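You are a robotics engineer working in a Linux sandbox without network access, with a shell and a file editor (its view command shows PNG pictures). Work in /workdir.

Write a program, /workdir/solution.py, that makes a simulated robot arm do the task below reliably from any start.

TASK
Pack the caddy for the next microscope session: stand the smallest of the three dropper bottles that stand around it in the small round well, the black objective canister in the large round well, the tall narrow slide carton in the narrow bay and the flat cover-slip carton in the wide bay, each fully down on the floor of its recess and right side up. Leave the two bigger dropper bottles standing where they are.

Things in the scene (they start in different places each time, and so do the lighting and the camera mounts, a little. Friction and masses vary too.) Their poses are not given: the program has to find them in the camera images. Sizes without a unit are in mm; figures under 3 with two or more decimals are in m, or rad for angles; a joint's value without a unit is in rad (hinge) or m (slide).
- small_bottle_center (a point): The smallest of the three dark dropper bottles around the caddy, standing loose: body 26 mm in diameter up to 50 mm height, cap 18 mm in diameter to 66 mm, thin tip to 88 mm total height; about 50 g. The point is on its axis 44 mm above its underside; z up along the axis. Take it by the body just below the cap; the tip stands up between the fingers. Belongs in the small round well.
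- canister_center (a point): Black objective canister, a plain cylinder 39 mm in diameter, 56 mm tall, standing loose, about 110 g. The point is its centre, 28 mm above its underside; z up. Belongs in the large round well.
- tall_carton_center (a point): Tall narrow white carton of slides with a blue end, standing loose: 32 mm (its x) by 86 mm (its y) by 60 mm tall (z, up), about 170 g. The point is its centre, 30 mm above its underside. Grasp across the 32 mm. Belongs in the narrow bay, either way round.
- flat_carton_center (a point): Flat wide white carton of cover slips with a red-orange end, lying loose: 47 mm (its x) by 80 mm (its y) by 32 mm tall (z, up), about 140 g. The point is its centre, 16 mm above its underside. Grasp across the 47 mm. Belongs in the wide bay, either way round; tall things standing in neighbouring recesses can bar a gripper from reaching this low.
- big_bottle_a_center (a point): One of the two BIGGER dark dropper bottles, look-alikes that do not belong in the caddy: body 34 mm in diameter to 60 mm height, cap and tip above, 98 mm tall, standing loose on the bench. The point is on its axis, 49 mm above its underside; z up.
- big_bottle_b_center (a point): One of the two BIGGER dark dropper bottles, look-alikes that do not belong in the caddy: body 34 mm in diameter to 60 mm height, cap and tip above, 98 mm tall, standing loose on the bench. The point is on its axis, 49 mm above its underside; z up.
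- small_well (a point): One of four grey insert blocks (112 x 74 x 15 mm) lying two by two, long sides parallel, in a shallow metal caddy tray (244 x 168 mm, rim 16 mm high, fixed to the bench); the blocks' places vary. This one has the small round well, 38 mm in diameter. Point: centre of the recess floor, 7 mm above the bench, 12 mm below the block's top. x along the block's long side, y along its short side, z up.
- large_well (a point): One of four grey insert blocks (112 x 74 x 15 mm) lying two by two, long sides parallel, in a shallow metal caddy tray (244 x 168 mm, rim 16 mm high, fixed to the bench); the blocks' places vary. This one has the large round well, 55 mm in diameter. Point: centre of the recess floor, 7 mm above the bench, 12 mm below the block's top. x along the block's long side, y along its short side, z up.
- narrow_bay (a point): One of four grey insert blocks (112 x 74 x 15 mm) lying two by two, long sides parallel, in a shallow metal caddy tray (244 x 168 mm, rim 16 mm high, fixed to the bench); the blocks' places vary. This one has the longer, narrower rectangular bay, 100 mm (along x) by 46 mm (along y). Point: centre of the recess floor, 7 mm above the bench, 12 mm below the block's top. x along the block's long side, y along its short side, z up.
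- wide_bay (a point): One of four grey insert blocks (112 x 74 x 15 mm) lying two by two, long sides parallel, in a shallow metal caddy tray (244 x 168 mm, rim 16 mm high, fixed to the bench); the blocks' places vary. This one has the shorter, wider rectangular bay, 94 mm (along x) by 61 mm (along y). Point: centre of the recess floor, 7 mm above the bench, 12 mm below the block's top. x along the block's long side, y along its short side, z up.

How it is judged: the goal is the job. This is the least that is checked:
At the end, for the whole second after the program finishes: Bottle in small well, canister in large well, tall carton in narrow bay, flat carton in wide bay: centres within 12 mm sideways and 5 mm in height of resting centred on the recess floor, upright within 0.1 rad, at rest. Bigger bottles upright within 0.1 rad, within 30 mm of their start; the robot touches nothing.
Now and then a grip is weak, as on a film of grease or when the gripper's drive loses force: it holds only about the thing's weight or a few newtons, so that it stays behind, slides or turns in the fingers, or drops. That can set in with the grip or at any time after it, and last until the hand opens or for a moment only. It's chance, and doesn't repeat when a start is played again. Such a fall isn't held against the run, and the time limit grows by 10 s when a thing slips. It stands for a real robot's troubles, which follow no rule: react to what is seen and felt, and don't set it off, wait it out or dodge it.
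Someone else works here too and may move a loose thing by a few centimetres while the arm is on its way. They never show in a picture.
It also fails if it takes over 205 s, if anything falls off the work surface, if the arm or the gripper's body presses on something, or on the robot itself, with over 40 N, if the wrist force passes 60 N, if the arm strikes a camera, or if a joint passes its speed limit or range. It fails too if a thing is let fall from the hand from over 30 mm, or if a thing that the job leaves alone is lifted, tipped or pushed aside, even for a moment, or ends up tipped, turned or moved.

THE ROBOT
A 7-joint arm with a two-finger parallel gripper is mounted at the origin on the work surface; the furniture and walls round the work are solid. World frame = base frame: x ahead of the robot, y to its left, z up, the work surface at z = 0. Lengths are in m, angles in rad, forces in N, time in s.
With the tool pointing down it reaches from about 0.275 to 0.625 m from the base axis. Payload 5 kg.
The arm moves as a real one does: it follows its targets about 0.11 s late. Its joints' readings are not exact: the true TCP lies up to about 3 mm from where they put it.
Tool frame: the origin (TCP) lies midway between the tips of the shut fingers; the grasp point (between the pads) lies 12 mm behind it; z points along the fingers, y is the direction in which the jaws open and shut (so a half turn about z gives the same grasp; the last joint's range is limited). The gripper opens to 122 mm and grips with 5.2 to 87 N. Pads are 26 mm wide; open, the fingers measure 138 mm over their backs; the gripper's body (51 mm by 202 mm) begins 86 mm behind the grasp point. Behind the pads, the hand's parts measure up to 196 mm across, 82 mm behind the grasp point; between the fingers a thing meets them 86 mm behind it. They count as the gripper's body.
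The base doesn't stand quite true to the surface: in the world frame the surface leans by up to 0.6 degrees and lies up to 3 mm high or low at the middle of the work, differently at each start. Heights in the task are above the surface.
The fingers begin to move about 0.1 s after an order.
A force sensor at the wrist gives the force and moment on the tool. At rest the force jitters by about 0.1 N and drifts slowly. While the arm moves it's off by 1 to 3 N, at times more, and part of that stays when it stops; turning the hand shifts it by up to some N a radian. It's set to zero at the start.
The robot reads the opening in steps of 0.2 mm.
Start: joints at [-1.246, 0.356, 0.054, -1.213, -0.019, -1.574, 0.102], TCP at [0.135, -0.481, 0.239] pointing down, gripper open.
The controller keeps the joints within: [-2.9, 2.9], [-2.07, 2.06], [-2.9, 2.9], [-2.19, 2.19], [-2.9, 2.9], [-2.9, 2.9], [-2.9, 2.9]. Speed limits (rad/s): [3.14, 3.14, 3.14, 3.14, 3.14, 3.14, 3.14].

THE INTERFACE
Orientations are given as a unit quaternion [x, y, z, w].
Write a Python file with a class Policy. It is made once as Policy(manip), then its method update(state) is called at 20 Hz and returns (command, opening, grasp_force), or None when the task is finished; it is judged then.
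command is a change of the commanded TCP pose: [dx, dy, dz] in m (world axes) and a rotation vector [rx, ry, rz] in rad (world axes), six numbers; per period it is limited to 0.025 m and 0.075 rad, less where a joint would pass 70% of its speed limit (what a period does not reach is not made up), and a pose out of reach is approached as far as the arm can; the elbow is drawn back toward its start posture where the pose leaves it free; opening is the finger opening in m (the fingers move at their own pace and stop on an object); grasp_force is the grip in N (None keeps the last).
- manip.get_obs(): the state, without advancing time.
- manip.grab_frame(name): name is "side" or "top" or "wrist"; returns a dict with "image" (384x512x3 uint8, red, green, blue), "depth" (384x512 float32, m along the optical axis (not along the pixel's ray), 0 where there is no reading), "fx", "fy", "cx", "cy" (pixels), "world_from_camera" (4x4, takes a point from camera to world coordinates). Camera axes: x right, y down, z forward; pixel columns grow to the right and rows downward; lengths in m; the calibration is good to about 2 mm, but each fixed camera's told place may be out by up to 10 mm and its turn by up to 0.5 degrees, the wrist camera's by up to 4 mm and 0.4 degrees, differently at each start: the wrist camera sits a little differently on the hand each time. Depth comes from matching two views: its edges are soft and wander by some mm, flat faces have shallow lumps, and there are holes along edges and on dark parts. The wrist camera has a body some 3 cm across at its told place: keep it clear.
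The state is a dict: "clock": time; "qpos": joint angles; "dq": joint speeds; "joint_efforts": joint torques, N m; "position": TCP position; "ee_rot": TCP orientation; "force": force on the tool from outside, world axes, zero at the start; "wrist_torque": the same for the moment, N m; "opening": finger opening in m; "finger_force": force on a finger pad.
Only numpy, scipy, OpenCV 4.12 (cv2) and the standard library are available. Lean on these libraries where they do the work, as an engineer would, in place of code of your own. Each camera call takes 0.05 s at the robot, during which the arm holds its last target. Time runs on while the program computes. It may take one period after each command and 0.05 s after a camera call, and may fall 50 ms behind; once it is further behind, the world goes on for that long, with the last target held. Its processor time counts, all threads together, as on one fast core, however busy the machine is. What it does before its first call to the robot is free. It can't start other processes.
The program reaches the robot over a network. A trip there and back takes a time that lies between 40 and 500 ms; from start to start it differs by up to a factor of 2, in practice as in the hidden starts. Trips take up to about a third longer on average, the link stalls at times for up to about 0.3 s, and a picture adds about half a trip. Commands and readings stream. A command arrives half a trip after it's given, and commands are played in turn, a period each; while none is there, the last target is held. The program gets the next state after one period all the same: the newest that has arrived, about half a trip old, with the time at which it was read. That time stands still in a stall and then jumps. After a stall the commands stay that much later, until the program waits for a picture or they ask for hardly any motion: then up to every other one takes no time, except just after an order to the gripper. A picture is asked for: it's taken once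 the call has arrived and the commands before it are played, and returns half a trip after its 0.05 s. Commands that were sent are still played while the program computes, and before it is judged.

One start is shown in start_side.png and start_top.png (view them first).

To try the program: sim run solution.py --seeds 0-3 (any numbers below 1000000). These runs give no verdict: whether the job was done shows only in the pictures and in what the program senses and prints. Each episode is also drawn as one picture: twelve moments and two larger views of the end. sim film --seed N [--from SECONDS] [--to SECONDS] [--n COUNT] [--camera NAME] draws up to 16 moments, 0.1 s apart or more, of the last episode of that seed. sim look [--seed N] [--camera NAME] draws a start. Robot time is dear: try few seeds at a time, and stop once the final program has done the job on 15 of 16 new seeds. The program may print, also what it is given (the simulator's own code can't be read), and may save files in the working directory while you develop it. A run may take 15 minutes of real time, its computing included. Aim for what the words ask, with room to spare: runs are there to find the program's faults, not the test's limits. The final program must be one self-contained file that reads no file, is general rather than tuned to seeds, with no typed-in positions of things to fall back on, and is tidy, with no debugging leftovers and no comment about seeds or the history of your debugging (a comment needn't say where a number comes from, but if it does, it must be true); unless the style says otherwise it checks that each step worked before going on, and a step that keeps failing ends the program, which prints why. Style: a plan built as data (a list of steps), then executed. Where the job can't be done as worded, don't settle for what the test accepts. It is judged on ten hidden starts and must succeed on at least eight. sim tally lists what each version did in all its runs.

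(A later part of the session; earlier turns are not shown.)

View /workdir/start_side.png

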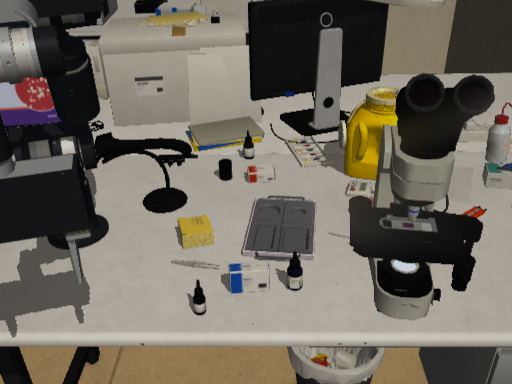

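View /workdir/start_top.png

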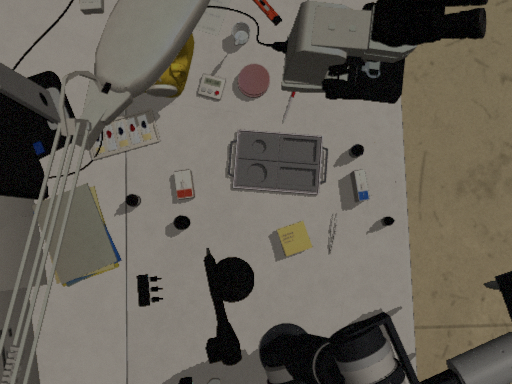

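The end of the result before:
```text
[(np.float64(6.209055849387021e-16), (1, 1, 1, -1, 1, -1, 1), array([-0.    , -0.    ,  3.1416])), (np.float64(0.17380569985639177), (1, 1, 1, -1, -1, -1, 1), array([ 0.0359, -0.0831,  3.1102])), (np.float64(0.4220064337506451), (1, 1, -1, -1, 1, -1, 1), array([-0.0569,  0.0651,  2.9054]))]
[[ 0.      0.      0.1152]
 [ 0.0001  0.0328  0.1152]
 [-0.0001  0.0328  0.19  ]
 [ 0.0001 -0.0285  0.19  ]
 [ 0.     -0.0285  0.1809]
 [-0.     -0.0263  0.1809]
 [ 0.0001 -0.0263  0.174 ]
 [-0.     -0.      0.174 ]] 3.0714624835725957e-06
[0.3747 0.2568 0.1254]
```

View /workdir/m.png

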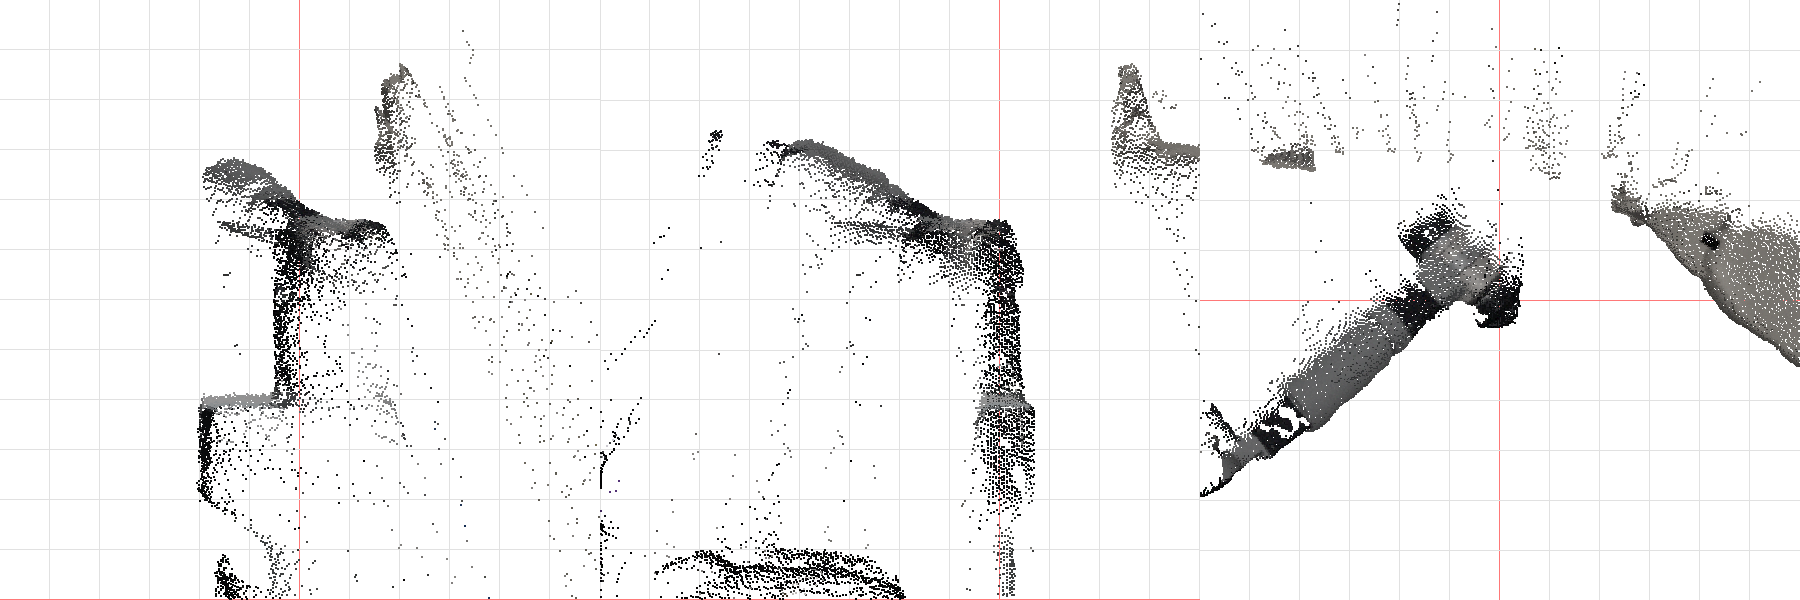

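```bash
cd /workdir; cat > solution.py <<'E'
"""Pack the microscope caddy: two cartons, the canister and the smallest dropper bottle.

The job is the list PLAN, which Policy executes step by step. Every step checks its own
result; after a failed step the hand is freed and the thing concerned is started afresh.

The top camera gives a rough layout. Everything precise comes from the wrist camera, by
fitting the known shapes to its depth picture. Poses are 4x4 matrices in the world frame,
and a thing's frame has its origin in the middle of its underside. Units: m, rad, N, s.
"""
from collections import Counter, deque
from dataclasses import dataclass
from itertools import product

import cv2
import numpy as np
from scipy import ndimage
from scipy.optimize import least_squares
from scipy.spatial.transform import Rotation

PERIOD = 0.05
TIME_LIMIT = 200.0
MAX_FAILURES = 5            # of one step

# Caddy, heights above the bench
CADDY_SIZE = np.array([0.244, 0.168])
HANDLE_LENGTH = 0.035
BLOCK_TOP = 0.019
RECESS_FLOOR = 0.007

# Hand, in the tool frame
FULL_OPENING = 0.122
PAD_HALF_WIDTH = 0.013
FINGER_THICKNESS = 0.011
FINGER_LENGTH = 0.094
BODY_HALF_SIZE = (0.0255, 0.101)
BODY_EDGE = 0.105           # the edge that the wrist camera sees lies this far behind the TCP
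GRIP_FORCE = 15.0

# Arm: each joint's offset from the one before, and its axis
JOINT_OFFSETS = np.array([[0, 0, 0.2304], [0, 0.0656, 0], [0, 0, 0.38], [0, -0.057, 0],
                          [0, 0, 0.3618], [0, -0.0526, 0], [0, 0, 0.348]])
JOINT_AXES = np.array([[0, 0, 1], [0, 1, 0], [0, 0, 1], [0, -1, 0],
                       [0, 0, 1], [0, -1, 0], [0, 0, 1]], float)
JOINT_LIMITS = np.array([2.9, 2.06, 2.9, 2.19, 2.9, 2.9, 2.9])
WRIST_LENGTH = JOINT_OFFSETS[-1, 2]
REACH = (0.275, 0.625)

# Motion
LOOK_HEIGHT = 0.125         # of the fingertips, over the tallest bottle
CARRY_GAP = 0.015           # between a carried thing and the blocks
FREE_SPEED, CARRY_SPEED, NEAR_SPEED, LOWER_SPEED = 0.35, 0.2, 0.09, 0.04
TURN_SPEED = 1.2
BUMP_FORCE = 9.0
MAX_TOOL_TILT = 0.9


class StepFailed(Exception):
    """A step did not achieve its aim; the message says why."""


# ---------------------------------------------------------------------------- geometry

def pose_of(position=(0, 0, 0), rotvec=(0, 0, 0)):
    pose = np.eye(4)
    pose[:3, :3] = Rotation.from_rotvec(rotvec).as_matrix()
    pose[:3, 3] = position
    return pose


DOWN = pose_of(rotvec=(np.pi, 0, 0))


def yawed(angle, position=(0, 0, 0)):
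    return pose_of(position, (0, 0, angle))


def raised(pose, height):
    return pose_of((0, 0, height)) @ pose


def backed_off(tool, distance):
    return tool @ pose_of((0, 0, -distance))


def to_world(pose, points):
    return points @ pose[:3, :3].T + pose[:3, 3]


def to_local(pose, points):
    return (points - pose[:3, 3]) @ pose[:3, :3]


def difference(a, b):
    """Shift and rotation vector that take pose a to pose b, in world axes."""
    turn = Rotation.from_matrix(b[:3, :3] @ a[:3, :3].T).as_rotvec()
    return np.r_[b[:3, 3] - a[:3, 3], turn]


def separation(a, b):
    """Distance and angle between two poses."""
    return np.linalg.norm(difference(a, b).reshape(2, 3), axis=1)


def tilt_of(pose):
    return np.arccos(np.clip(pose[2, 2], -1, 1))


def lean_of(pose):
    """Rotation vector that takes the vertical to the pose's z axis."""
    axis = np.cross((0, 0, 1), pose[:3, 2])
    return axis / max(np.linalg.norm(axis), 1e-9) * tilt_of(pose)


def yaw_of(pose):
    level = pose_of(rotvec=-lean_of(pose)) @ pose
    return np.arctan2(level[1, 0], level[0, 0])


def tool_coordinates(tool):
    """Position, yaw and lean; the yaw is unwrapped so as not to cross the last joint's stop."""
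    azimuth = np.arctan2(tool[1, 3], tool[0, 3])
    yaw = azimuth + (yaw_of(tool @ DOWN) - azimuth + np.pi) % (2 * np.pi) - np.pi
    return np.r_[tool[:3, 3], yaw, lean_of(tool @ DOWN)[:2]]


def interpolate(a, b, shares):
    start, end = tool_coordinates(a), tool_coordinates(b)
    return [pose_of(c[:3], (c[4], c[5], 0)) @ yawed(c[3]) @ DOWN
            for c in start + np.outer(shares, end - start)]


def turn_between(a, b):
    return np.linalg.norm((tool_coordinates(b) - tool_coordinates(a))[3:])


def excess_to_distance(excess):
    """Signed distance to a solid, from how far points exceed each of its half sizes."""
    return np.linalg.norm(np.maximum(excess, 0), axis=-1) + np.minimum(excess.max(-1), 0)


class Box:
    """An axis-aligned box between two corners."""

    def __init__(self, low, high):
        self.centre, self.half = np.add(low, high) / 2, np.abs(np.subtract(high, low)) / 2
        self.outline = np.array(list(product(*zip(low, high))))

    def distance(self, points):
        return excess_to_distance(np.abs(points - self.centre) - self.half)


class Cylinder:
    """A cylinder standing on the origin."""

    def __init__(self, diameter, height):
        self.half = np.array([diameter, height]) / 2
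        self.outline = np.array([(np.cos(a) * diameter / 2, np.sin(a) * diameter / 2, z)
                                 for a in np.arange(16) * np.pi / 8 for z in (0, height)])

    def distance(self, points):
        polar = np.stack([np.hypot(points[:, 0], points[:, 1]), points[:, 2] - self.half[1]], -1)
        return excess_to_distance(np.abs(polar) - self.half)


class Shape:
    """The union of some boxes or cylinders."""

    def __init__(self, *parts):
        self.parts = parts
        self.round = isinstance(parts[0], Cylinder)
        self.outline = np.vstack([part.outline for part in parts])
        self.size = np.ptp(self.outline, axis=0)
        self.middle = np.array([0, 0, self.size[2] / 2])

    def distance(self, pose, points):
        local = to_local(pose, points)
        return np.min([part.distance(local) for part in self.parts], axis=0)

    def centre(self, pose):
        return to_world(pose, self.middle)

    def span(self, pose):
        """Lowest and highest z."""
        z = to_world(pose, self.outline)[:, 2]
        return z.min(), z.max()


def carton(x, y, z):
    return Shape(Box((-x / 2, -y / 2, 0), (x / 2, y / 2, z)))


def stack(*sections):
    return Shape(*(Cylinder(*section) for section in sections))


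def voxel_means(points, size):
    cells = np.floor(points / size).astype(np.int64) @ (1 << 32, 1 << 16, 1)
    _, index, count = np.unique(cells, return_inverse=True, return_counts=True)
    sums = np.stack([np.bincount(index, points[:, k], len(count)) for k in range(3)], -1)
    return sums / count[:, None]


def rectangle(points):
    """Centre, (long, short) sides and direction of the long side, as seen from above."""
    centre, sides, angle = cv2.minAreaRect(points[:, :2].astype(np.float32))
    angle = np.radians(angle) + (np.pi / 2 if sides[0] < sides[1] else 0)
    return np.array(centre), np.sort(sides)[::-1], angle


def clusters(points, cell, least):
    """Index arrays of the groups of points that hang together as seen from above."""
    if len(points) < least:
        return []
    cells = ((points[:, :2] - points[:, :2].min(0)) / cell).astype(int)
    grid = np.zeros(cells.max(0) + 1, bool)
    grid[tuple(cells.T)] = True
    labels = ndimage.label(grid, np.ones((3, 3)))[0][tuple(cells.T)]
    return [np.flatnonzero(labels == k) for k in np.flatnonzero(np.bincount(labels) >= least)]


def within_reach(points, slack=0.0):
    radius = np.hypot(points[..., 0], points[..., 1])
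    return (radius > REACH[0] - slack) & (radius < REACH[1] + slack)


# ---------------------------------------------------------------------------- the job

@dataclass(frozen=True)
class Thing:
    name: str
    shape: Shape
    colour: str
    grip_height: float      # of the fingertips above its underside
    recess: tuple           # length and width of the recess it belongs in


BIG_BOTTLE = stack((0.034, 0.053), (0.023, 0.073), (0.008, 0.098))
SMALL_BOTTLE = stack((0.026, 0.044), (0.018, 0.066), (0.006, 0.088))

# Lowest first, so that nothing already packed is in the hand's way.
THINGS = (
    Thing("flat carton", carton(0.047, 0.080, 0.032), "red", 0.0165, (0.094, 0.061)),
    Thing("tall carton", carton(0.032, 0.086, 0.060), "blue", 0.020, (0.100, 0.046)),
    Thing("canister", stack((0.039, 0.056)), "dark", 0.020, (0.055, 0.055)),
    Thing("small bottle", SMALL_BOTTLE, "dark", 0.022, (0.038, 0.038)),
)


@dataclass(frozen=True)
class Step:
    action: str             # name of a method of Packer
    thing: Thing = None

    def __str__(self):
        return self.action + (f" ({self.thing.name})" if self.thing else "")


PACKING = ("find", "stand_up", "grasp", "lift", "carry", "set_down", "check_seated")
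PLAN = ([Step("calibrate_camera"), Step("survey_bench"), Step("survey_caddy")]
        + [Step(action, thing) for thing in THINGS for action in PACKING]
        + [Step("view_caddy")]
        + [Step("confirm", thing) for thing in THINGS])


# ---------------------------------------------------------------------------- the robot

def hand_shape(opening, camera):
    """Fingers, body, wrist camera and flange, in the tool frame."""
    x, y = BODY_HALF_SIZE
    fingers = [Box((-PAD_HALF_WIDTH, side * opening / 2, -FINGER_LENGTH),
                   (PAD_HALF_WIDTH, side * (opening / 2 + FINGER_THICKNESS), 0))
               for side in (-1, 1)]
    return Shape(*fingers, Box((-x, -y, -0.21), (x, y, -FINGER_LENGTH)),
                 Box(camera - (0.045, 0.02, 0.03), camera + 0.018),
                 Box((-0.04, -0.04, -WRIST_LENGTH - 0.035), (0.04, 0.04, -0.21)))


def forward_kinematics(joints):
    """Tool pose and Jacobian."""
    pose, origins, axes = np.eye(4), [], []
    for offset, axis, angle in zip(JOINT_OFFSETS, JOINT_AXES, joints):
        pose = pose @ pose_of(offset, axis * angle)
        origins.append(pose[:3, 3])
        axes.append(pose[:3, :3] @ axis)
    jacobian = np.vstack([np.cross(axes, pose[:3, 3] - np.array(origins)).T, np.transpose(axes)])
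    return pose @ yawed(np.pi), jacobian


class Robot:
    """Motion and gripper primitives: generators that yield one command per period."""

    def __init__(self, manip):
        self.manip = manip
        self.readings = deque(maxlen=12)
        self.sense(manip.get_obs())
        self.target = self.pose             # where the commands sent so far lead
        self.opening = FULL_OPENING
        self.grip_width = None              # the jaws' reading on a held thing
        self.posture = np.array(self.state["qpos"])
        self.told_mount = self.mount = None

    def sense(self, state):
        self.state = state
        self.clock = state["clock"]
        self.pose = pose_of(state["position"], Rotation.from_quat(state["ee_rot"]).as_rotvec())
        self.readings.append((self.clock, self.pose, state["opening"], np.array(state["force"])))

    def command(self, change=np.zeros(6)):
        return change, self.opening, GRIP_FORCE

    def force(self, count=3):
        return np.mean([reading[3] for reading in list(self.readings)[-count:]], axis=0)

    def steady(self, span=0.09):
        """Whether hand and jaws have stood still for the last span seconds."""
        for clock, pose, opening, _ in reversed(self.readings):
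            if clock <= self.clock - span:
                return (np.all(separation(pose, self.pose) < (0.0005, 0.004))
                        and abs(opening - self.state["opening"]) < 0.0005)
        return False

    def grip_changed(self):
        return self.grip_width is not None and abs(self.state["opening"] - self.grip_width) > 0.003

    def can_reach(self, tool):
        """Whether the arm gets there with its joints clear of their stops and its wrist bent."""
        joints = np.array(self.state["qpos"])
        for pose in interpolate(self.pose, tool, np.minimum(np.arange(1, 13) / 8, 1)):
            reached, jacobian = forward_kinematics(joints)
            inverse = np.linalg.pinv(jacobian)
            drift = (np.eye(7) - inverse @ jacobian) @ (self.posture - joints)
            joints = joints + inverse @ difference(reached, pose) + 0.2 * drift
            if np.any(np.abs(joints) > JOINT_LIMITS - 0.1) or min(-joints[[3, 5]]) < 0.25:
                return False
        return True

    def stream(self, goal, speed):
        """Commands for a straight move that starts and ends gently."""
        distance = separation(self.target, goal)[0]
        turn = turn_between(self.target, goal)
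        duration = max(1.5 * distance / speed, 1.5 * turn / TURN_SPEED,
                       np.sqrt(6 * distance / 0.8), np.sqrt(6 * turn / 4.0))
        t = np.linspace(0, 1, int(duration / PERIOD) + 2)[1:]
        for pose in interpolate(self.target, goal, t * t * (3 - 2 * t)):
            change, self.target = difference(self.target, pose), pose
            yield self.command(change)

    def settle(self, start):
        """Wait for the arm, which began at start, to arrive; readings lag the commands."""
        tolerance = np.minimum((0.003, 0.02), 0.5 * separation(start, self.target) + (0.0005, 0.003))
        for waited in range(50):
            arrived = np.all(separation(self.pose, self.target) < tolerance)
            if self.steady() and (arrived or waited > 20):
                return
            yield self.command()

    def move(self, *goals, speed, guarded=True):
        """Go through the goals; on a bump or a change of grip, stop and fail."""
        start, rest_force = self.target, self.force(6)

        def commands():
            for goal in goals:
                yield from self.stream(goal, speed)
            yield from self.settle(start)

        for command in commands():
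            yield command
            push = self.force(2) - rest_force
            if guarded and np.linalg.norm(push) > BUMP_FORCE:
                relief = pose_of(0.004 * push / np.linalg.norm(push)) @ self.pose
                yield from self.move(relief, speed=FREE_SPEED, guarded=False)
                raise StepFailed(f"bumped into something with {np.linalg.norm(push):.0f} N")
            if guarded and self.grip_changed():
                yield from self.settle(start)
                raise StepFailed("the thing slipped in the fingers")

    def jaws(self, opening):
        """Drive the jaws to an opening, or until they stop on something."""
        before, self.opening, self.grip_width = self.state["opening"], opening, None
        for _ in range(50):
            yield self.command()
            now = self.state["opening"]
            if abs(now - opening) < 0.0015 or (abs(now - before) > 0.002 and self.steady(0.2)):
                return

    def grab(self, camera):
        frame = self.manip.grab_frame(camera)
        self.sense(self.manip.get_obs())
        if self.steady():
            self.target = self.pose         # all commands have been played by now
        return frame


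# ---------------------------------------------------------------------------- perception

class View:
    """A depth picture as world points, with their heights above the bench."""

    def __init__(self, frame, camera):
        self.image, self.depth, self.camera = frame["image"], frame["depth"], camera
        self.focal = np.array([frame["fx"], frame["fy"]])
        self.principal = np.array([frame["cx"], frame["cy"]])
        rows, columns = np.indices(self.depth.shape)
        rays = np.dstack([(columns - frame["cx"]) / frame["fx"],
                          (rows - frame["cy"]) / frame["fy"], np.ones_like(self.depth)])
        self.points = to_world(camera, rays * self.depth[..., None])
        self.valid = self.depth > 0
        kernel = np.ones((3, 3), np.uint8)
        nearest = cv2.erode(np.where(self.valid, self.depth, np.float32(9)), kernel)
        self.sharp = self.valid & (cv2.dilate(self.depth, kernel) - nearest < 0.05 * self.depth)
        self.tool = self.plane = self.height = None

    def hide_hand(self, tool, opening):
        self.tool = tool
        x, y, z = np.moveaxis(to_local(tool, self.points), -1, 0)
        body = (z < 0.012 - FINGER_LENGTH) & (np.abs(x) < 0.05) & (np.abs(y) < 0.12)
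        fingers = ((z < 0.004) & (np.abs(x) < PAD_HALF_WIDTH + 0.004)
                   & (np.abs(np.abs(y) - opening / 2 - 0.009) < 0.011))
        hand = cv2.dilate((self.valid & (body | fingers)).astype(np.uint8), np.ones((5, 5)))
        self.valid &= hand == 0
        self.sharp &= self.valid

    def find_bench(self, noise):
        points = self.points[::3, ::3][self.sharp[::3, ::3]]
        points = points[within_reach(points, 0.1) & (np.abs(points[:, 2]) < 0.012 + 3 * noise)]
        if len(points) < 300:
            raise StepFailed("the bench is not in view")
        design = np.c_[points[:, :2], np.ones(len(points))]
        self.plane = np.array([0, 0, np.percentile(points[:, 2], 30)])
        for band in np.array([4, 3, 2, 1.5, 1.5]) * noise:
            near = np.abs(points[:, 2] - design @ self.plane) < band
            self.plane = np.linalg.lstsq(design[near], points[near, 2], rcond=None)[0]
        self.height = self.points[..., 2] - self.bench(self.points)

    def bench(self, points):
        """The bench's z under the given points."""
        return points[..., :2] @ self.plane[:2] + self.plane[2]

    def project(self, points):
        local = to_local(self.camera, points)
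        return local[:, :2] / np.maximum(local[:, 2:], 1e-3) * self.focal + self.principal, local[:, 2]

    def sees(self, points):
        """Which of the points lie in plain sight."""
        pixels, depth = self.project(points)
        pixels = np.round(pixels).astype(int)
        inside = np.all((pixels >= 0) & (pixels < self.depth.shape[::-1]), axis=1)
        columns, rows = np.where(inside[:, None], pixels, 0).T
        return inside & self.valid[rows, columns] & (self.depth[rows, columns] > depth - 0.02)

    def silhouette(self, shape, pose):
        mask = np.zeros(self.depth.shape, np.uint8)
        for part in shape.parts:
            pixels = self.project(to_world(pose, part.outline))[0]
            cv2.fillConvexPoly(mask, cv2.convexHull(np.round(pixels).astype(np.int32)), 1)
        return (cv2.erode(mask, np.ones((5, 5))) > 0) & self.valid

    def match(self, shape, pose):
        """The share of the shape's outline in which the picture shows its surface."""
        points = self.points[self.silhouette(shape, pose)]
        if len(points) < 100:
            return 0.0
        return np.mean(np.abs(shape.distance(pose, points)) < 0.0025)


def camera_shift(view, tool, opening):
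    """How far the wrist camera is from its told place, judged by its view of the open hand."""
    x, y, z = np.moveaxis(to_local(tool, view.points), -1, 0)
    face = view.sharp & (z < -BODY_EDGE - 0.007) & (np.abs(y) < 0.04)
    if face.sum() < 1000:
        raise StepFailed("the hand is not in the wrist camera's view")
    face_x = np.median(x[face])
    pads = (view.sharp & (np.abs(z + 0.028) < 0.016) & (np.abs(np.abs(y) - opening / 2) < 0.009)
            & (np.abs(x - face_x + BODY_HALF_SIZE[0]) < 0.006))
    middle = (np.median(y[pads & (y < 0)]) + np.median(y[pads & (y > 0)])) / 2

    # The ray along the body's outline meets its face at the lower edge.
    columns = np.flatnonzero(face.sum(0) > 30)
    rows = np.argmax((view.valid & (z < -FINGER_LENGTH + 0.012))[:, columns], axis=0)
    edge = np.median(to_local(tool, view.points[rows, columns]), axis=0)
    eye = to_local(tool, view.camera[:3, 3])
    edge_z = eye[2] + (edge[2] - eye[2]) * (face_x - eye[0]) / (edge[0] - eye[0])
    return np.array([BODY_HALF_SIZE[0] - face_x, -middle, -BODY_EDGE - edge_z])


def fit(shape, start, points, free=range(6), axes=np.eye(3)):
    """Fit the shape to the points, varying the free ones of x, y, z and the turns about them."""
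    points, free = points[::len(points) // 400 + 1], list(free)
    centre = shape.centre(start)

    def moved(values):
        change = np.zeros(6)
        change[free] = values
        return (pose_of(centre + axes @ change[:3] * 0.001, axes @ change[3:] * 0.03)
                @ pose_of(-centre) @ start)

    def residuals(values):
        return np.r_[1000 * shape.distance(moved(values), points), 0.02 * values]

    values = np.zeros(len(free))
    for loss, scale in (("soft_l1", 2.0), ("cauchy", 1.0)):
        values = least_squares(residuals, values, loss=loss, f_scale=scale, max_nfev=20,
                               ftol=1e-3, xtol=1e-3).x
    return moved(values)


def straightened(shape, pose):
    """The upright pose with the same centre and heading."""
    return yawed(yaw_of(pose), shape.centre(pose) - shape.middle)


def resting_poses(shape, points):
    """Rough poses in which the shape might account for the points, upright first."""
    top = np.percentile(points[:, 2], 99)
    centre, _, angle = rectangle(points[points[:, 2] > top - 0.012])
    yield yawed(angle + np.pi / 2, (*centre, top - shape.size[2]))
    centre, _, angle = rectangle(points)
    quarter = np.pi / 2
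    if shape.round:
        turns = [(0, sign * lean, 0) for lean in (quarter, 0.5) for sign in (1, -1)]
        turns = [pose_of(rotvec=turn) for turn in turns]
    else:
        turns = [yawed(quarter) @ pose_of(rotvec=(0, lean, 0)) for lean in (quarter, 0.5, -0.5)]
        turns.append(pose_of(rotvec=(0, quarter, 0)) @ yawed(quarter))
    for turn in turns:
        pose = yawed(angle) @ turn
        yield pose_of(np.r_[centre - shape.centre(pose)[:2], top - shape.span(pose)[1]]) @ pose


def find_recesses(view, centre):
    """Centre, sides and direction of each hollow among the block tops around centre."""
    cell, reach = 0.0005, 0.17
    steps = np.arange(-reach, reach, cell)
    grid = np.stack(np.meshgrid(steps, steps), -1).reshape(-1, 2) + centre
    level = BLOCK_TOP - 0.003
    pixels = view.project(np.c_[grid, view.bench(grid) + level])[0].astype(np.float32)
    height = cv2.medianBlur(np.where(view.valid, view.height, -1).astype(np.float32), 3)
    height = cv2.remap(height, pixels.reshape(len(steps), -1, 2), None, cv2.INTER_LINEAR,
                       borderValue=-1)
    disc = cv2.getStructuringElement(cv2.MORPH_ELLIPSE, (15, 15))
    labels, count = ndimage.label(cv2.morphologyEx((height < level).astype(np.uint8),
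                                                   cv2.MORPH_OPEN, disc))
    recesses = []
    for label in range(1, count + 1):
        inside = (labels == label).ravel()
        if inside.sum() > 2000 and abs(np.median(height.ravel()[inside]) - RECESS_FLOOR) < 0.003:
            variances, directions = np.linalg.eigh(np.cov(grid[inside].T))
            sides = np.sqrt(12 * variances[::-1])
            if sides[0] < 1.25 * sides[1]:
                sides *= np.sqrt(16 / 12)       # a disc, not a rectangle
            recesses.append((grid[inside].mean(0), sides, np.arctan2(*directions[::-1, 1])))
    return recesses


def colour_share(colour, pixels, bench_grey):
    red, green, blue = pixels.astype(float).T
    return np.mean({"red": red > 1.5 * np.maximum(green, blue) + 5,
                    "blue": blue > 1.4 * red + 5,
                    "dark": pixels.max(1) < 0.55 * bench_grey}[colour])


class Scene:
    """What is known of the bench, the caddy and the obstacles."""

    def __init__(self):
        self.obstacles = np.empty((0, 3))
        self.caddy_points = np.empty((0, 3))
        self.caddy = None           # pose of its middle, on the bench
        self.recess = {}            # thing -> its pose when packed
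        self.pose = {}              # thing -> where it was last seen
        self.packed = set()
        self.view = None            # the latest one

    def over_caddy(self, points, margin=0.006):
        if not self.recess:
            return np.zeros(points.shape[:-1], bool)
        half = CADDY_SIZE / 2 + (HANDLE_LENGTH, 0) + margin
        return np.all(np.abs(to_local(self.caddy, points)[..., :2]) < half, axis=-1)

    def standing_points(self, view):
        """The points of a view that are neither bench nor caddy."""
        mask = view.sharp & (view.height > 0.006)
        points, height = view.points[mask], view.height[mask]
        return points[(height > BLOCK_TOP + 0.005) | ~self.over_caddy(points)]

    def absorb(self, view):
        self.view = view
        self.obstacles = np.vstack([self.obstacles[~view.sees(self.obstacles)],
                                    voxel_means(self.standing_points(view), 0.006)])

    def single_out(self, thing, pose):
        """Note where a thing is, and stop counting it as an obstacle."""
        self.pose[thing] = pose
        self.obstacles = self.obstacles[thing.shape.distance(pose, self.obstacles) > 0.01]

    def loose_points(self, thing):
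        """The latest view's standing points, less those of the other packed things."""
        points = self.standing_points(self.view)
        for other in self.packed - {thing}:
            points = points[other.shape.distance(self.pose[other], points) > 0.004]
        return points

    def recognise(self, thing, any_way_up=True):
        """The thing's pose in the latest view, or None."""
        view, shape, points = self.view, thing.shape, self.loose_points(thing)
        points = points[within_reach(points, 0.08)]
        groups = [points[group] for group in clusters(points, 0.004, 120)]
        groups = [group for group in groups if np.max(group[:, 2] - view.bench(group)) < 0.125
                  and rectangle(group)[1][0] < np.linalg.norm(shape.size) + 0.015]
        if thing in self.pose:
            groups.sort(key=lambda group: np.linalg.norm(group.mean(0) - self.pose[thing][:3, 3]))
        guesses = [list(resting_poses(shape, group)) for group in groups]
        for choice in [slice(0, 1), slice(1, None)][:1 + any_way_up]:
            for group, starts in zip(groups, guesses):
                fits = [fit(shape, start, group) for start in starts[choice]
                        if self.supported(shape, start, 0.012)]
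                score, pose = max(((self.score(shape, pose, group), pose) for pose in fits),
                                  key=lambda scored: scored[0], default=(0, None))
                if score > 0.7 and self.supported(shape, pose, 0.004) \
                        and not self.bigger_bottle(shape, group, score):
                    return self.refined(shape, pose, group)
        return None

    def score(self, shape, pose, points):
        explained = np.mean(np.abs(shape.distance(pose, points)) < 0.003)
        return explained * self.view.match(shape, pose)

    def supported(self, shape, pose, tolerance):
        """Whether the pose rests on the bench or, near the caddy, on some part of that."""
        height = shape.span(pose)[0] - self.view.bench(pose[:3, 3])
        highest = BLOCK_TOP if self.over_caddy(shape.centre(pose), 0.03) else 0
        return -tolerance < height < highest + tolerance

    def bigger_bottle(self, shape, points, score):
        if shape is not SMALL_BOTTLE:
            return False
        rival = fit(BIG_BOTTLE, next(resting_poses(BIG_BOTTLE, points)), points, (0, 1, 2))
        return self.score(BIG_BOTTLE, rival, points) > score

    def refined(self, shape, pose, points):
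        """Take a slight tilt for noise, and give a round thing's frame a level y axis."""
        if shape.round:
            lean = lean_of(pose)
            pose = pose_of(pose[:3, 3], lean) @ yawed(np.arctan2(-lean[0], lean[1]))
        if tilt_of(pose) < (0.1 if shape is SMALL_BOTTLE else 0.05):
            pose = straightened(shape, pose)
            if shape.round:
                return fit(shape, pose_of(pose[:3, 3]), points, (0, 1, 2))
            return fit(shape, pose, points, (0, 1, 2, 5))
        return pose

    def track_held(self, thing, hold, opening):
        """The pose of a thing between the jaws, which may have slid or turned; None if gone."""
        view, shape = self.view, thing.shape
        tool, points = view.tool, self.loose_points(thing)
        expected = tool @ hold
        points = points[(np.abs(to_local(tool, points)[:, 1]) < shape.size[0] / 2 + opening / 2)
                        & (shape.distance(expected, points) < 0.04)]
        if len(points) < 100:
            return None
        best, best_match = None, 0.75
        for drop, turn in product((0, 0.015, 0.03), (0, 0.4, -0.4)):
            start = raised(tool @ pose_of(rotvec=(0, turn, 0)) @ hold, -drop)
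            pose = fit(shape, start, points, (0, 2, 4), tool[:3, :3])
            if separation(pose, expected)[1] < (0.06 if shape.round else 0.02):
                start = pose_of(shape.centre(pose) - shape.centre(expected)) @ expected
                pose = fit(shape, start, points, (0, 2), tool[:3, :3])
            match = view.match(shape, pose)
            if match > best_match:
                best, best_match = pose, match
            if match > 0.9:
                break
        return best

    def gap_below(self, shape, pose):
        """How far a shape would fall from this pose."""
        bottom = shape.span(pose)[0]
        points = np.vstack([self.obstacles, self.caddy_points])
        points = points[points[:, 2] < shape.centre(pose)[2]]
        drops = np.arange(0, max(bottom - self.view.bench(pose[:3, 3]), 0) + 0.001, 0.001)
        for drop in drops:
            if shape.distance(raised(pose, -drop), points).min(initial=1) < 0.0005:
                return drop
        return drops[-1]

    def clearance(self, tool, hand, load=None, caddy=True):
        """Least distance from the hand, the wrist and the load (shape, hold) to anything else."""
        points = np.vstack([self.obstacles, self.caddy_points]) if caddy else self.obstacles
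        local = to_local(tool, points)
        points = points[local[:, 0] ** 2 + local[:, 1] ** 2 < 0.17 ** 2]
        wrist = backed_off(tool, WRIST_LENGTH)[:3, 3]
        left = np.array([-wrist[1], wrist[0], 0]) / np.hypot(*wrist[:2])
        gap = np.linalg.norm(points - wrist - 0.075 * left, axis=1).min(initial=1) - 0.055
        for shape, hold in [(hand, np.eye(4))] + ([load] if load else []):
            pose = tool @ hold
            gap = min(gap, shape.distance(pose, points).min(initial=1),
                      shape.span(pose)[0] - self.view.bench(tool[:3, 3]))
        return gap


# ---------------------------------------------------------------------------- the steps

class Packer:
    """The plan's actions: generators of commands that raise StepFailed if they don't work."""

    def __init__(self, robot):
        self.robot, self.scene = robot, Scene()
        self.leads = []             # (place, colour shares) of small things in the top view
        self.free_spots = []        # where things stood on the bench before they were taken
        self.hold = None            # pose of the held thing in the tool frame
        self.held = None

    # ---- seeing

    def hand(self, opening=None):
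        return hand_shape(self.robot.opening if opening is None else opening,
                          self.robot.mount[:3, 3])

    def look(self):
        robot = self.robot
        frame = robot.grab("wrist")
        tool = frame["world_from_camera"] @ np.linalg.inv(robot.told_mount)
        view = View(frame, tool @ robot.mount)
        view.hide_hand(tool, robot.state["opening"])
        view.find_bench(noise=0.0012)
        self.scene.absorb(view)

    def spot(self, thing):
        """Look for the thing from here, and note any other that is seen for the first time."""
        self.look()
        scene = self.scene
        for other in THINGS:
            if other is not thing and other not in scene.pose:
                pose = scene.recognise(other, any_way_up=False)
                if pose is not None:
                    scene.pose[other] = pose
        pose = scene.recognise(thing)
        if pose is not None:
            scene.single_out(thing, pose)
        return pose

    def look_from_top(self):
        """The top view's points off the arm, levelled; also renews the leads."""
        frame = self.robot.grab("top")
        view = View(frame, frame["world_from_camera"])
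        view.find_bench(noise=0.003)
        view.sharp &= cv2.morphologyEx(view.depth, cv2.MORPH_GRADIENT, np.ones((3, 3))) < 0.04
        points = np.c_[view.points[view.sharp][:, :2], view.height[view.sharp]]
        colours = view.image[view.sharp]
        tcp = self.robot.pose[:2, 3]
        along = np.clip(points[:, :2] @ tcp / (tcp @ tcp), 0, 1)
        on_arm = (np.linalg.norm(points[:, :2] - np.outer(along, tcp), axis=1) < 0.17) & (points[:, 2] > 0.1)
        keep = within_reach(points, 0.25) & ~on_arm
        points, colours = points[keep], colours[keep]

        bench_grey = np.median(colours[np.abs(points[:, 2]) < 0.005])
        small = (points[:, 2] > 0.018) & (points[:, 2] < 0.12) & within_reach(points, 0.03)
        self.leads = []
        for group in clusters(points[small], 0.006, 12):
            centre, sides, _ = rectangle(points[small][group])
            if sides[0] < 0.125:
                shares = {thing.colour: colour_share(thing.colour, colours[small][group], bench_grey)
                          for thing in THINGS}
                self.leads.append((centre, shares))
        return points, view

    def check_hold(self, thing):
        """Measure how the thing sits in the fingers."""
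        self.look()
        opening = self.robot.state["opening"]
        pose = self.scene.track_held(thing, self.hold, opening)
        if pose is None or opening < self.robot.opening + 0.002:
            raise StepFailed("the thing is no longer in the fingers")
        self.scene.single_out(thing, pose)
        before, self.hold = self.hold, np.linalg.inv(self.scene.view.tool) @ pose
        return separation(before, self.hold)

    # ---- moving

    def load(self):
        return (self.held.shape, self.hold) if self.held else None

    def travel(self, goal):
        """Go to the goal by the lowest and shortest route that is clear."""
        robot, hand, load = self.robot, self.hand(), self.load()
        start = robot.target
        heights = start[2, 3], goal[2, 3]
        course = goal[:2, 3] - start[:2, 3]
        aside = np.r_[-course[1], course[0], 0] / max(np.linalg.norm(course), 1e-6)
        routes = [(0.0, [goal])]
        for rise, detour in product((0, 0.015, 0.03, 0.05, 0.075, 0.11), (0, 0.05, -0.05, 0.1, -0.1)):
            level = max(heights) + rise
            route = [raised(start, level - heights[0]), raised(goal, level - heights[1]), goal]
            if detour:
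                route.insert(1, pose_of(detour * aside) @ interpolate(*route[:2], [0.5])[0])
            if not detour or within_reach(route[1][:3, 3], -0.02):
                routes.append((0.001 + 2 * rise + abs(detour), route))

        wanted = 0.012 if load else 0.02
        ends = [self.scene.clearance(pose, hand, load) for pose in (start, goal)]
        best, best_gap = None, 0.003
        for _, route in sorted(routes, key=lambda entry: entry[0]):
            gap = wanted
            for pose in self.waypoints(start, route):
                # Close to either end the route can't be clearer than that end is.
                excuse = max(wanted - end_gap if separation(pose, end)[0] < 0.015 else 0
                             for end, end_gap in zip((start, goal), ends))
                gap = min(gap, self.scene.clearance(pose, hand, load) + max(excuse, 0) + 0.001)
                if gap <= best_gap:
                    break
            if gap > best_gap:
                best, best_gap = route, gap
            if gap >= wanted:
                break
        if best is None:
            raise StepFailed("no clear route")
        yield from robot.move(*best, speed=CARRY_SPEED if load else FREE_SPEED)

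    @staticmethod
    def waypoints(start, route):
        for a, b in zip([start] + route, route):
            count = int((separation(a, b)[0] + 0.08 * turn_between(a, b)) / 0.012)
            yield from interpolate(a, b, np.arange(1, count + 1) / max(count, 1))

    def best_of(self, options):
        """The first reachable one of (cost, tool pose, ...) options, cheapest first."""
        for option in sorted(options, key=lambda option: option[0]):
            if self.robot.can_reach(option[1]):
                return option[1:]
        raise StepFailed("the hand has no room or reach there")

    def hover_over(self, place, yaw=None, height=LOOK_HEIGHT):
        """Take the open hand to where its camera has a good view of a place."""
        self.robot.opening = FULL_OPENING
        hand, options = self.hand(), []
        outward = place[:2] / np.linalg.norm(place[:2])
        yaw = 0.5 * np.arctan2(outward[1], outward[0]) if yaw is None else yaw
        for back, turn, rise in product((0.02, 0.05, -0.01, 0.09), (0, 0.5, -0.5), (0, 0.04)):
            tool = yawed(yaw + turn, (*(place[:2] - back * outward), height + rise)) @ DOWN
            lack = max(0.03 - self.scene.clearance(tool, hand), 0)
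            if lack < 0.02:
                options.append((10 * lack + abs(back - 0.02) + 0.1 * abs(turn) + rise, tool))
        yield from self.travel(self.best_of(options)[0])

    def choose_grasp(self, thing, pitches):
        """Tool pose, opening and hold for taking the thing where it is."""
        shape, pose = thing.shape, self.scene.pose[thing]
        pitched = any(pitches)
        if shape.round:
            spins = np.arange(24) * np.pi / 12
        else:
            spins = np.arange(4) * np.pi / 2 if pitched else (np.pi / 2, -np.pi / 2)
        options = []
        for spin, pitch in product(spins, pitches):
            width = shape.size[0] if abs(np.sin(spin)) > 0.5 else shape.size[1]
            if pitched:
                height = min(shape.size[2] / 2, 0.03)
                grip = yawed(spin, (0, 0, height)) @ pose_of(rotvec=(0, pitch, 0)) @ DOWN @ pose_of((0, 0, 0.012))
            else:
                grip = yawed(spin, (0, 0, thing.grip_height)) @ DOWN
            tool = pose @ grip
            if tilt_of(tool @ DOWN) > MAX_TOOL_TILT or (pitched and abs(tool[2, 1]) > 0.3):
                continue
            awkward = (0.003 * turn_between(self.robot.target, tool) + 0.02 * abs(tool[2, 1])
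                       + 0.002 * abs(tool_coordinates(tool)[3] - np.arctan2(tool[1, 3], tool[0, 3])))
            for play in (0.035, 0.02, 0.012, 0.006):
                opening = min(width + 2 * play, FULL_OPENING)
                hand = self.hand(opening)
                for rise in (0, 0.004, 0.008):
                    option = raised(tool, rise)
                    gap = self.scene.clearance(option, hand)
                    if gap > 0.0025:
                        cost = awkward + 2 * rise - min(gap, play, 0.015) - 0.1 * play
                        options.append((cost, option, opening, width))
                        break
        return self.best_of(options)

    def take(self, thing, pitches):
        """Close in on the thing, looking again at each stage in case it was moved, and grip it."""
        robot, scene, shape = self.robot, self.scene, thing.shape
        for _ in range(4):
            tool, opening, width = self.choose_grasp(thing, pitches)
            depth = -to_local(tool, to_world(scene.pose[thing], shape.outline))[:, 2].min()
            above = backed_off(tool, depth + 0.018)
            robot.opening = opening
            if np.all(separation(robot.target, above) < (0.006, 0.06)):
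                break
            yield from self.travel(above)
            if self.spot(thing) is None:
                raise StepFailed("lost sight of the thing")
        else:
            raise StepFailed("could not line up with the thing")
        if robot.state["opening"] < opening - 0.004:
            yield from robot.jaws(opening)
        yield from robot.move(above, tool, speed=NEAR_SPEED)

        self.look()
        pose = scene.pose[thing]
        scene.single_out(thing, pose)
        if scene.view.match(shape, pose) < 0.5:
            raise StepFailed("the thing is not between the jaws")
        yield from robot.jaws(width - 0.007)
        if abs(robot.state["opening"] - width) > 0.003:
            raise StepFailed(f"the jaws stopped at {1000 * robot.state['opening']:.0f} mm")
        robot.grip_width = robot.state["opening"]
        if tilt_of(pose) < 0.05 and not scene.over_caddy(pose[:3, 3], 0.02):
            self.free_spots.append(pose[:3, 3])

        # The jaws have centred the thing and squared it up.
        hold = np.linalg.inv(robot.pose) @ pose
        square = np.linalg.inv(tool) @ pose
        self.held = thing
        self.hold = pose_of(shape.centre(hold) * (1, 0, 1) - shape.centre(square)) @ square

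    def placing(self, thing, goals, spins):
        """The best tool pose for putting the held thing at one of the goals, and that goal."""
        hand, options = self.hand(self.robot.grip_width + 0.02), []
        for goal, spin in product(goals, spins):
            tool = goal @ yawed(spin) @ np.linalg.inv(self.hold)
            gap = min(self.scene.clearance(tool, hand, caddy=False), 0.015)
            if gap > 0.002 and tilt_of(tool @ DOWN) < MAX_TOOL_TILT + 0.2:
                cost = (0.003 * turn_between(self.robot.target, tool) - gap
                        + 0.02 * separation(self.robot.target, tool)[0])
                options.append((cost, tool, goal @ yawed(spin)))
        return self.best_of(options)

    def bring_over(self, thing, goals, spins, height):
        """Carry the held thing until it is seen to hang at a height right over a goal."""
        tool, self.goal = self.placing(thing, goals, spins)
        yield from self.travel(raised(tool, height))
        for _ in range(4):
            self.check_hold(thing)
            above = raised(self.goal @ np.linalg.inv(self.hold), height)
            if tilt_of(above @ DOWN) > tilt_of(tool @ DOWN) + 0.4:
                raise StepFailed("the thing has turned in the fingers")
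            if np.all(separation(self.robot.target, above) < (0.004, 0.03)):
                return
            yield from self.robot.move(above, speed=NEAR_SPEED)
        raise StepFailed("the thing keeps shifting in the fingers")

    def lower_and_release(self, thing, floor):
        """Lower the thing onto a floor this high above the bench, let go and back away."""
        robot = self.robot
        goal = raised(self.goal, self.scene.view.bench(self.goal[:3, 3]) + floor - self.goal[2, 3])
        tool = goal @ np.linalg.inv(self.hold)
        hanging = robot.force(6)[2]
        yield from robot.move(raised(tool, robot.target[2, 3] - tool[2, 3]), raised(tool, 0.0005),
                              speed=LOWER_SPEED)
        for _ in range(2):
            if robot.force()[2] > hanging + 1.5:
                break
            yield from robot.move(raised(robot.target, -0.001), speed=LOWER_SPEED, guarded=False)
        self.scene.pose[thing] = goal
        yield from self.release(thing)

    def release(self, thing):
        """Open the jaws a little and draw the fingers back until they are clear of the thing."""
        robot = self.robot
        self.held = None
        yield from robot.jaws(min(max(robot.state["opening"], thing.shape.size[0]) + 0.018, FULL_OPENING))
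        outline = to_world(self.scene.pose[thing], thing.shape.outline)
        depth = -to_local(robot.target, outline)[:, 2].min()
        yield from robot.move(backed_off(robot.target, max(depth, 0) + 0.02), speed=CARRY_SPEED)

    def put_on_bench(self, thing):
        """Stand the held thing on a free spot."""
        shape, scene = thing.shape, self.scene
        room = np.linalg.norm(shape.size[:2]) / 2 + 0.015
        spots = [spot for spot in self.free_spots
                 if np.linalg.norm(np.vstack([scene.obstacles, scene.caddy_points])[:, :2] - spot[:2], axis=1).min() > room]
        yield from self.bring_over(thing, [pose_of(spot) for spot in spots],
                                   np.arange(12) * np.pi / 6, BLOCK_TOP + CARRY_GAP)
        yield from self.lower_and_release(thing, 0.0)

    def seating_fault(self, thing):
        """What keeps the thing in the latest view from counting as packed, or None."""
        pose = self.scene.recognise(thing)
        if pose is None:
            return "the thing is not to be seen in its recess"
        self.scene.pose[thing] = pose
        offset = np.linalg.norm(thing.shape.centre(pose)[:2] - self.scene.recess[thing][:2, 3])
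        height = pose[2, 3] - self.scene.view.bench(pose[:3, 3]) - RECESS_FLOOR
        if offset > 0.009 or abs(height) > 0.0035 or tilt_of(pose) > 0.06:
            self.scene.packed.discard(thing)
            return (f"the thing sits {1000 * offset:.0f} mm aside, {1000 * height:.0f} mm high "
                    f"and tilted by {tilt_of(pose):.2f} rad")
        self.scene.packed.add(thing)
        return None

    # ---- actions

    def calibrate_camera(self, _):
        robot = self.robot
        yield robot.command()
        frame = robot.grab("wrist")
        camera = frame["world_from_camera"]
        shift = camera_shift(View(frame, camera), robot.pose, robot.state["opening"])
        if not np.linalg.norm(shift) < 0.01:
            raise StepFailed("the hand is not where the wrist camera should see it")
        robot.told_mount = np.linalg.inv(robot.pose) @ camera
        robot.mount = pose_of(shift) @ robot.told_mount

    def survey_bench(self, _):
        """Note the obstacles and the caddy's rough place."""
        yield self.robot.command()
        points, self.scene.view = self.look_from_top()
        self.scene.view.plane = np.zeros(3)
        self.scene.obstacles = voxel_means(points[points[:, 2] > 0.025], 0.01)
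        low = points[(points[:, 2] > 0.008) & (points[:, 2] < 0.026) & within_reach(points, 0.05)]
        outlines = [rectangle(low[group]) for group in clusters(low, 0.004, 1000)]
        misfits = [np.abs(sides - CADDY_SIZE - (HANDLE_LENGTH, 0)).max() for _, sides, _ in outlines]
        if min(misfits, default=1) > 0.05:
            raise StepFailed("the top camera does not show the caddy")
        centre, _, angle = outlines[int(np.argmin(misfits))]
        self.scene.caddy = yawed(angle, (*centre, 0))

    def view_caddy(self, _):
        caddy = self.scene.caddy
        across = caddy[:2, 1] * np.sign(caddy[:2, 1] @ caddy[:2, 3])
        yield from self.hover_over(caddy[:2, 3] - 0.025 * across, np.arctan2(across[1], across[0]))
        self.look()

    def survey_caddy(self, _):
        """Measure the four recesses."""
        scene = self.scene
        yield from self.view_caddy(None)
        view = scene.view
        found = find_recesses(view, scene.caddy[:2, 3])
        recesses = {}
        for thing in THINGS:
            matches = [entry for entry in found if np.abs(entry[1] - thing.recess).max() < 0.006]
            if len(matches) != 1:
                raise StepFailed(f"the recess for the {thing.name} is not to be seen")
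            recesses[thing] = matches[0]
        angle = np.angle(sum(np.exp(2j * entry[2]) for thing, entry in recesses.items()
                             if not thing.shape.round)) / 2
        middle = np.mean([entry[0] for entry in recesses.values()], axis=0)
        scene.caddy = yawed(angle, (*middle, view.bench(middle)))
        scene.recess = {thing: yawed(angle + np.pi / 2, (*centre, view.bench(centre) + RECESS_FLOOR))
                        for thing, (centre, _, _) in recesses.items()}
        caddy = view.sharp & (view.height > 0.004) & scene.over_caddy(view.points)
        scene.caddy_points = voxel_means(view.points[caddy], 0.006)
        scene.obstacles = scene.obstacles[~scene.over_caddy(scene.obstacles)]

    def find(self, thing):
        """Look where the thing was last seen, then wherever the top camera shows its like."""
        scene = self.scene
        scene.packed.discard(thing)
        if thing in scene.pose:
            yield from self.hover_over(thing.shape.centre(scene.pose[thing]))
            if self.spot(thing) is not None:
                return
            self.look_from_top()
        known = [pose[:2, 3] for other, pose in scene.pose.items() if other is not thing]
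        places = [place for place, shares in self.leads if shares[thing.colour] > 0.05
                  and all(np.linalg.norm(place - other) > 0.03 for other in known)]
        for place in sorted(places, key=lambda place: np.linalg.norm(place - scene.caddy[:2, 3]))[:4]:
            try:
                yield from self.hover_over(place)
            except StepFailed:
                continue
            if self.spot(thing) is not None:
                return
        self.look_from_top()
        raise StepFailed("the thing is nowhere to be seen")

    def stand_up(self, thing):
        """If the thing has fallen over, take it at a slant and stand it on the bench."""
        if tilt_of(self.scene.pose[thing]) < 0.6:
            return
        yield from self.take(thing, (np.pi / 4, -np.pi / 4))
        yield from self.lift(thing)
        yield from self.put_on_bench(thing)
        yield from self.find(thing)
        if tilt_of(self.scene.pose[thing]) > 0.1:
            raise StepFailed("the thing did not stay standing")

    def grasp(self, thing):
        yield from self.take(thing, (0,))

    def lift(self, thing):
        bottom = thing.shape.span(self.scene.pose[thing])[0]
        height = max(self.scene.caddy[2, 3] + BLOCK_TOP - bottom, 0) + CARRY_GAP
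        yield from self.robot.move(raised(self.robot.target, height), speed=NEAR_SPEED)
        slide, turn = self.check_hold(thing)
        if slide > 0.008 or turn > 0.25:
            raise StepFailed(f"the thing slid {1000 * slide:.0f} mm and turned {turn:.2f} rad")

    def carry(self, thing):
        spins = np.arange(24) * np.pi / 12 if thing.shape.round else (0, np.pi)
        yield from self.bring_over(thing, [self.scene.recess[thing]], spins,
                                   BLOCK_TOP - RECESS_FLOOR + CARRY_GAP)

    def set_down(self, thing):
        yield from self.lower_and_release(thing, RECESS_FLOOR)

    def check_seated(self, thing):
        self.look()
        yield from self.confirm(thing)

    def confirm(self, thing):
        fault = self.seating_fault(thing)
        yield self.robot.command()
        if fault:
            raise StepFailed(fault)

    def free_hand(self, thing):
        """After a failure: put down whatever is still in the fingers, and back away."""
        robot, scene = self.robot, self.scene
        if self.held:
            try:
                self.check_hold(thing)
            except StepFailed:
                scene.pose[thing] = robot.pose @ self.hold
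            if robot.state["opening"] > robot.opening + 0.002:
                robot.grip_width = robot.state["opening"]
                gap = scene.gap_below(thing.shape, scene.pose[thing])
                yield from robot.move(raised(robot.target, -gap), speed=LOWER_SPEED)
        if thing in scene.pose and separation(robot.pose, scene.pose[thing])[0] < 0.12:
            yield from self.release(thing)
        self.held = None


class Policy:
    def __init__(self, manip):
        self.robot = Robot(manip)
        self.packer = Packer(self.robot)
        self.commands = self.execute(PLAN)

    def update(self, state):
        self.robot.sense(state)
        return next(self.commands, None)

    def execute(self, plan):
        failures, index = Counter(), 0
        while index < len(plan):
            step = plan[index]
            try:
                yield from getattr(self.packer, step.action)(step.thing)
                index += 1
                continue
            except StepFailed as reason:
                failures[step] += 1
                print(f"{self.robot.clock:.1f} s: {step} failed: {reason}")
            if step.thing:
                for _ in range(3):
                    try:
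                        yield from self.packer.free_hand(step.thing)
                        break
                    except StepFailed as reason:
                        print(f"{self.robot.clock:.1f} s: freeing the hand failed: {reason}")
                index = plan.index(Step("find", step.thing))
            if failures[step] >= MAX_FAILURES:
                print(f"Giving up: {step} keeps failing.")
                return
        print(f"{self.robot.clock:.1f} s: the caddy is packed.")
E
cat > off.py <<'E'
from solution import *
import pickle,time
np.set_printoptions(precision=4,suppress=True,linewidth=200)
class M:
    def get_obs(s): return s.f['st']
    def grab_frame(s,n): return s.f
for k in (1,2,3):
    fr,log=pickle.load(open(f'data/p1_{k}.pkl','rb'))
    m=M(); m.f=fr[2]; r=Robot(m); p=Packer(r)
    print('fk',separation(forward_kinematics(r.posture)[0],r.pose))
    list(p.calibrate_camera(None)); print('shift',r.mount[:3,3]-r.told_mount[:3,3])
    m.f=fr[0]; list(p.survey_bench(None)); print(p.scene.caddy[:3,3],len(p.scene.obstacles))
    for l in p.leads: print('  ',l[0],{a:round(float(b),2) for a,b in l[1].items()})
    for i in (6,7,5):
        m.f=fr[i]; p.look(); t=time.time()
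        for e in find_recesses(p.scene.view,p.scene.caddy[:2,3]): print(i,e)
    p.view_caddy=lambda _:iter(()); list(p.survey_caddy(None)); print(time.time()-t)
    for i in (3,4,5,8,9):
        m.f=fr[i]; t=time.time(); p.look(); print('view',i,p.scene.view.plane,round(time.time()-t,3))
        for th in THINGS:
            t=time.time(); q=p.scene.recognise(th)
            if q is not None: print('   ',th.name,q[:3,3],'h %.4f tilt %.3f yaw %.3f match %.2f'%(q[2,3]-p.scene.view.bench(q[:3,3]),tilt_of(q),yaw_of(q),p.scene.view.match(th.shape,q)),round(time.time()-t,3))
            else: print('      -',th.name,round(time.time()-t,3))
E
OMP_NUM_THREADS=1 python3 off.py
```

```text
fk [0.0001 0.    ]
shift [0.    0.    0.001]
[0.5008 0.0039 0.    ] 4176
   [0.2153 0.1487] {'red': 0.01, 'blue': 0.05, 'dark': 1.0}
   [ 0.3062 -0.038 ] {'red': 0.0, 'blue': 0.0, 'dark': 0.0}
   [ 0.3406 -0.2857] {'red': 0.0, 'blue': 0.09, 'dark': 0.89}
   [0.3648 0.2609] {'red': 0.0, 'blue': 0.05, 'dark': 0.95}
   [ 0.4392 -0.2291] {'red': 0.0, 'blue': 0.2, 'dark': 0.15}
   [0.4597 0.25  ] {'red': 0.22, 'blue': 0.0, 'dark': 0.03}
   [0.4359 0.0446] {'red': 0.0, 'blue': 0.0, 'dark': 0.0}
   [0.455  0.4204] {'red': 0.01, 'blue': 0.01, 'dark': 0.91}
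   [ 0.54   -0.0876] {'red': 0.0, 'blue': 0.0, 'dark': 0.01}
6 (array([ 0.5391, -0.0492]), array([0.0555, 0.054 ]), np.float64(-2.814481649094134))
6 (array([0.5374, 0.0649]), array([0.0391, 0.0379]), np.float64(2.4107124940576696))
7 (array([0.4615, 0.0641]), array([0.0997, 0.0466]), np.float64(1.579487962363356))
7 (array([0.5372, 0.0649]), array([0.0394, 0.0378]), np.float64(2.6414010561640033))
5 (array([ 0.5385, -0.0492]), array([0.0554, 0.0548]), np.float64(-3.085301447325229))
5 (array([0.4611, 0.064 ]), array([0.101 , 0.0468]), np.float64(1.589833818790955))
5 (array([0.5365, 0.0652]), array([0.0393, 0.0383]), np.float64(2.027970940299996))
Traceback (most recent call last):
  File "/workdir/off.py", line 17, in <module>
    p.view_caddy=lambda _:iter(()); list(p.survey_caddy(None)); print(time.time()-t)
                                    ~~~~^^^^^^^^^^^^^^^^^^^^^^
  File "/workdir/solution.py", line 1033, in survey_caddy
    raise StepFailed(f"the recess for the {thing.name} is not to be seen")
solution.StepFailed: the recess for the flat carton is not to be seen
```

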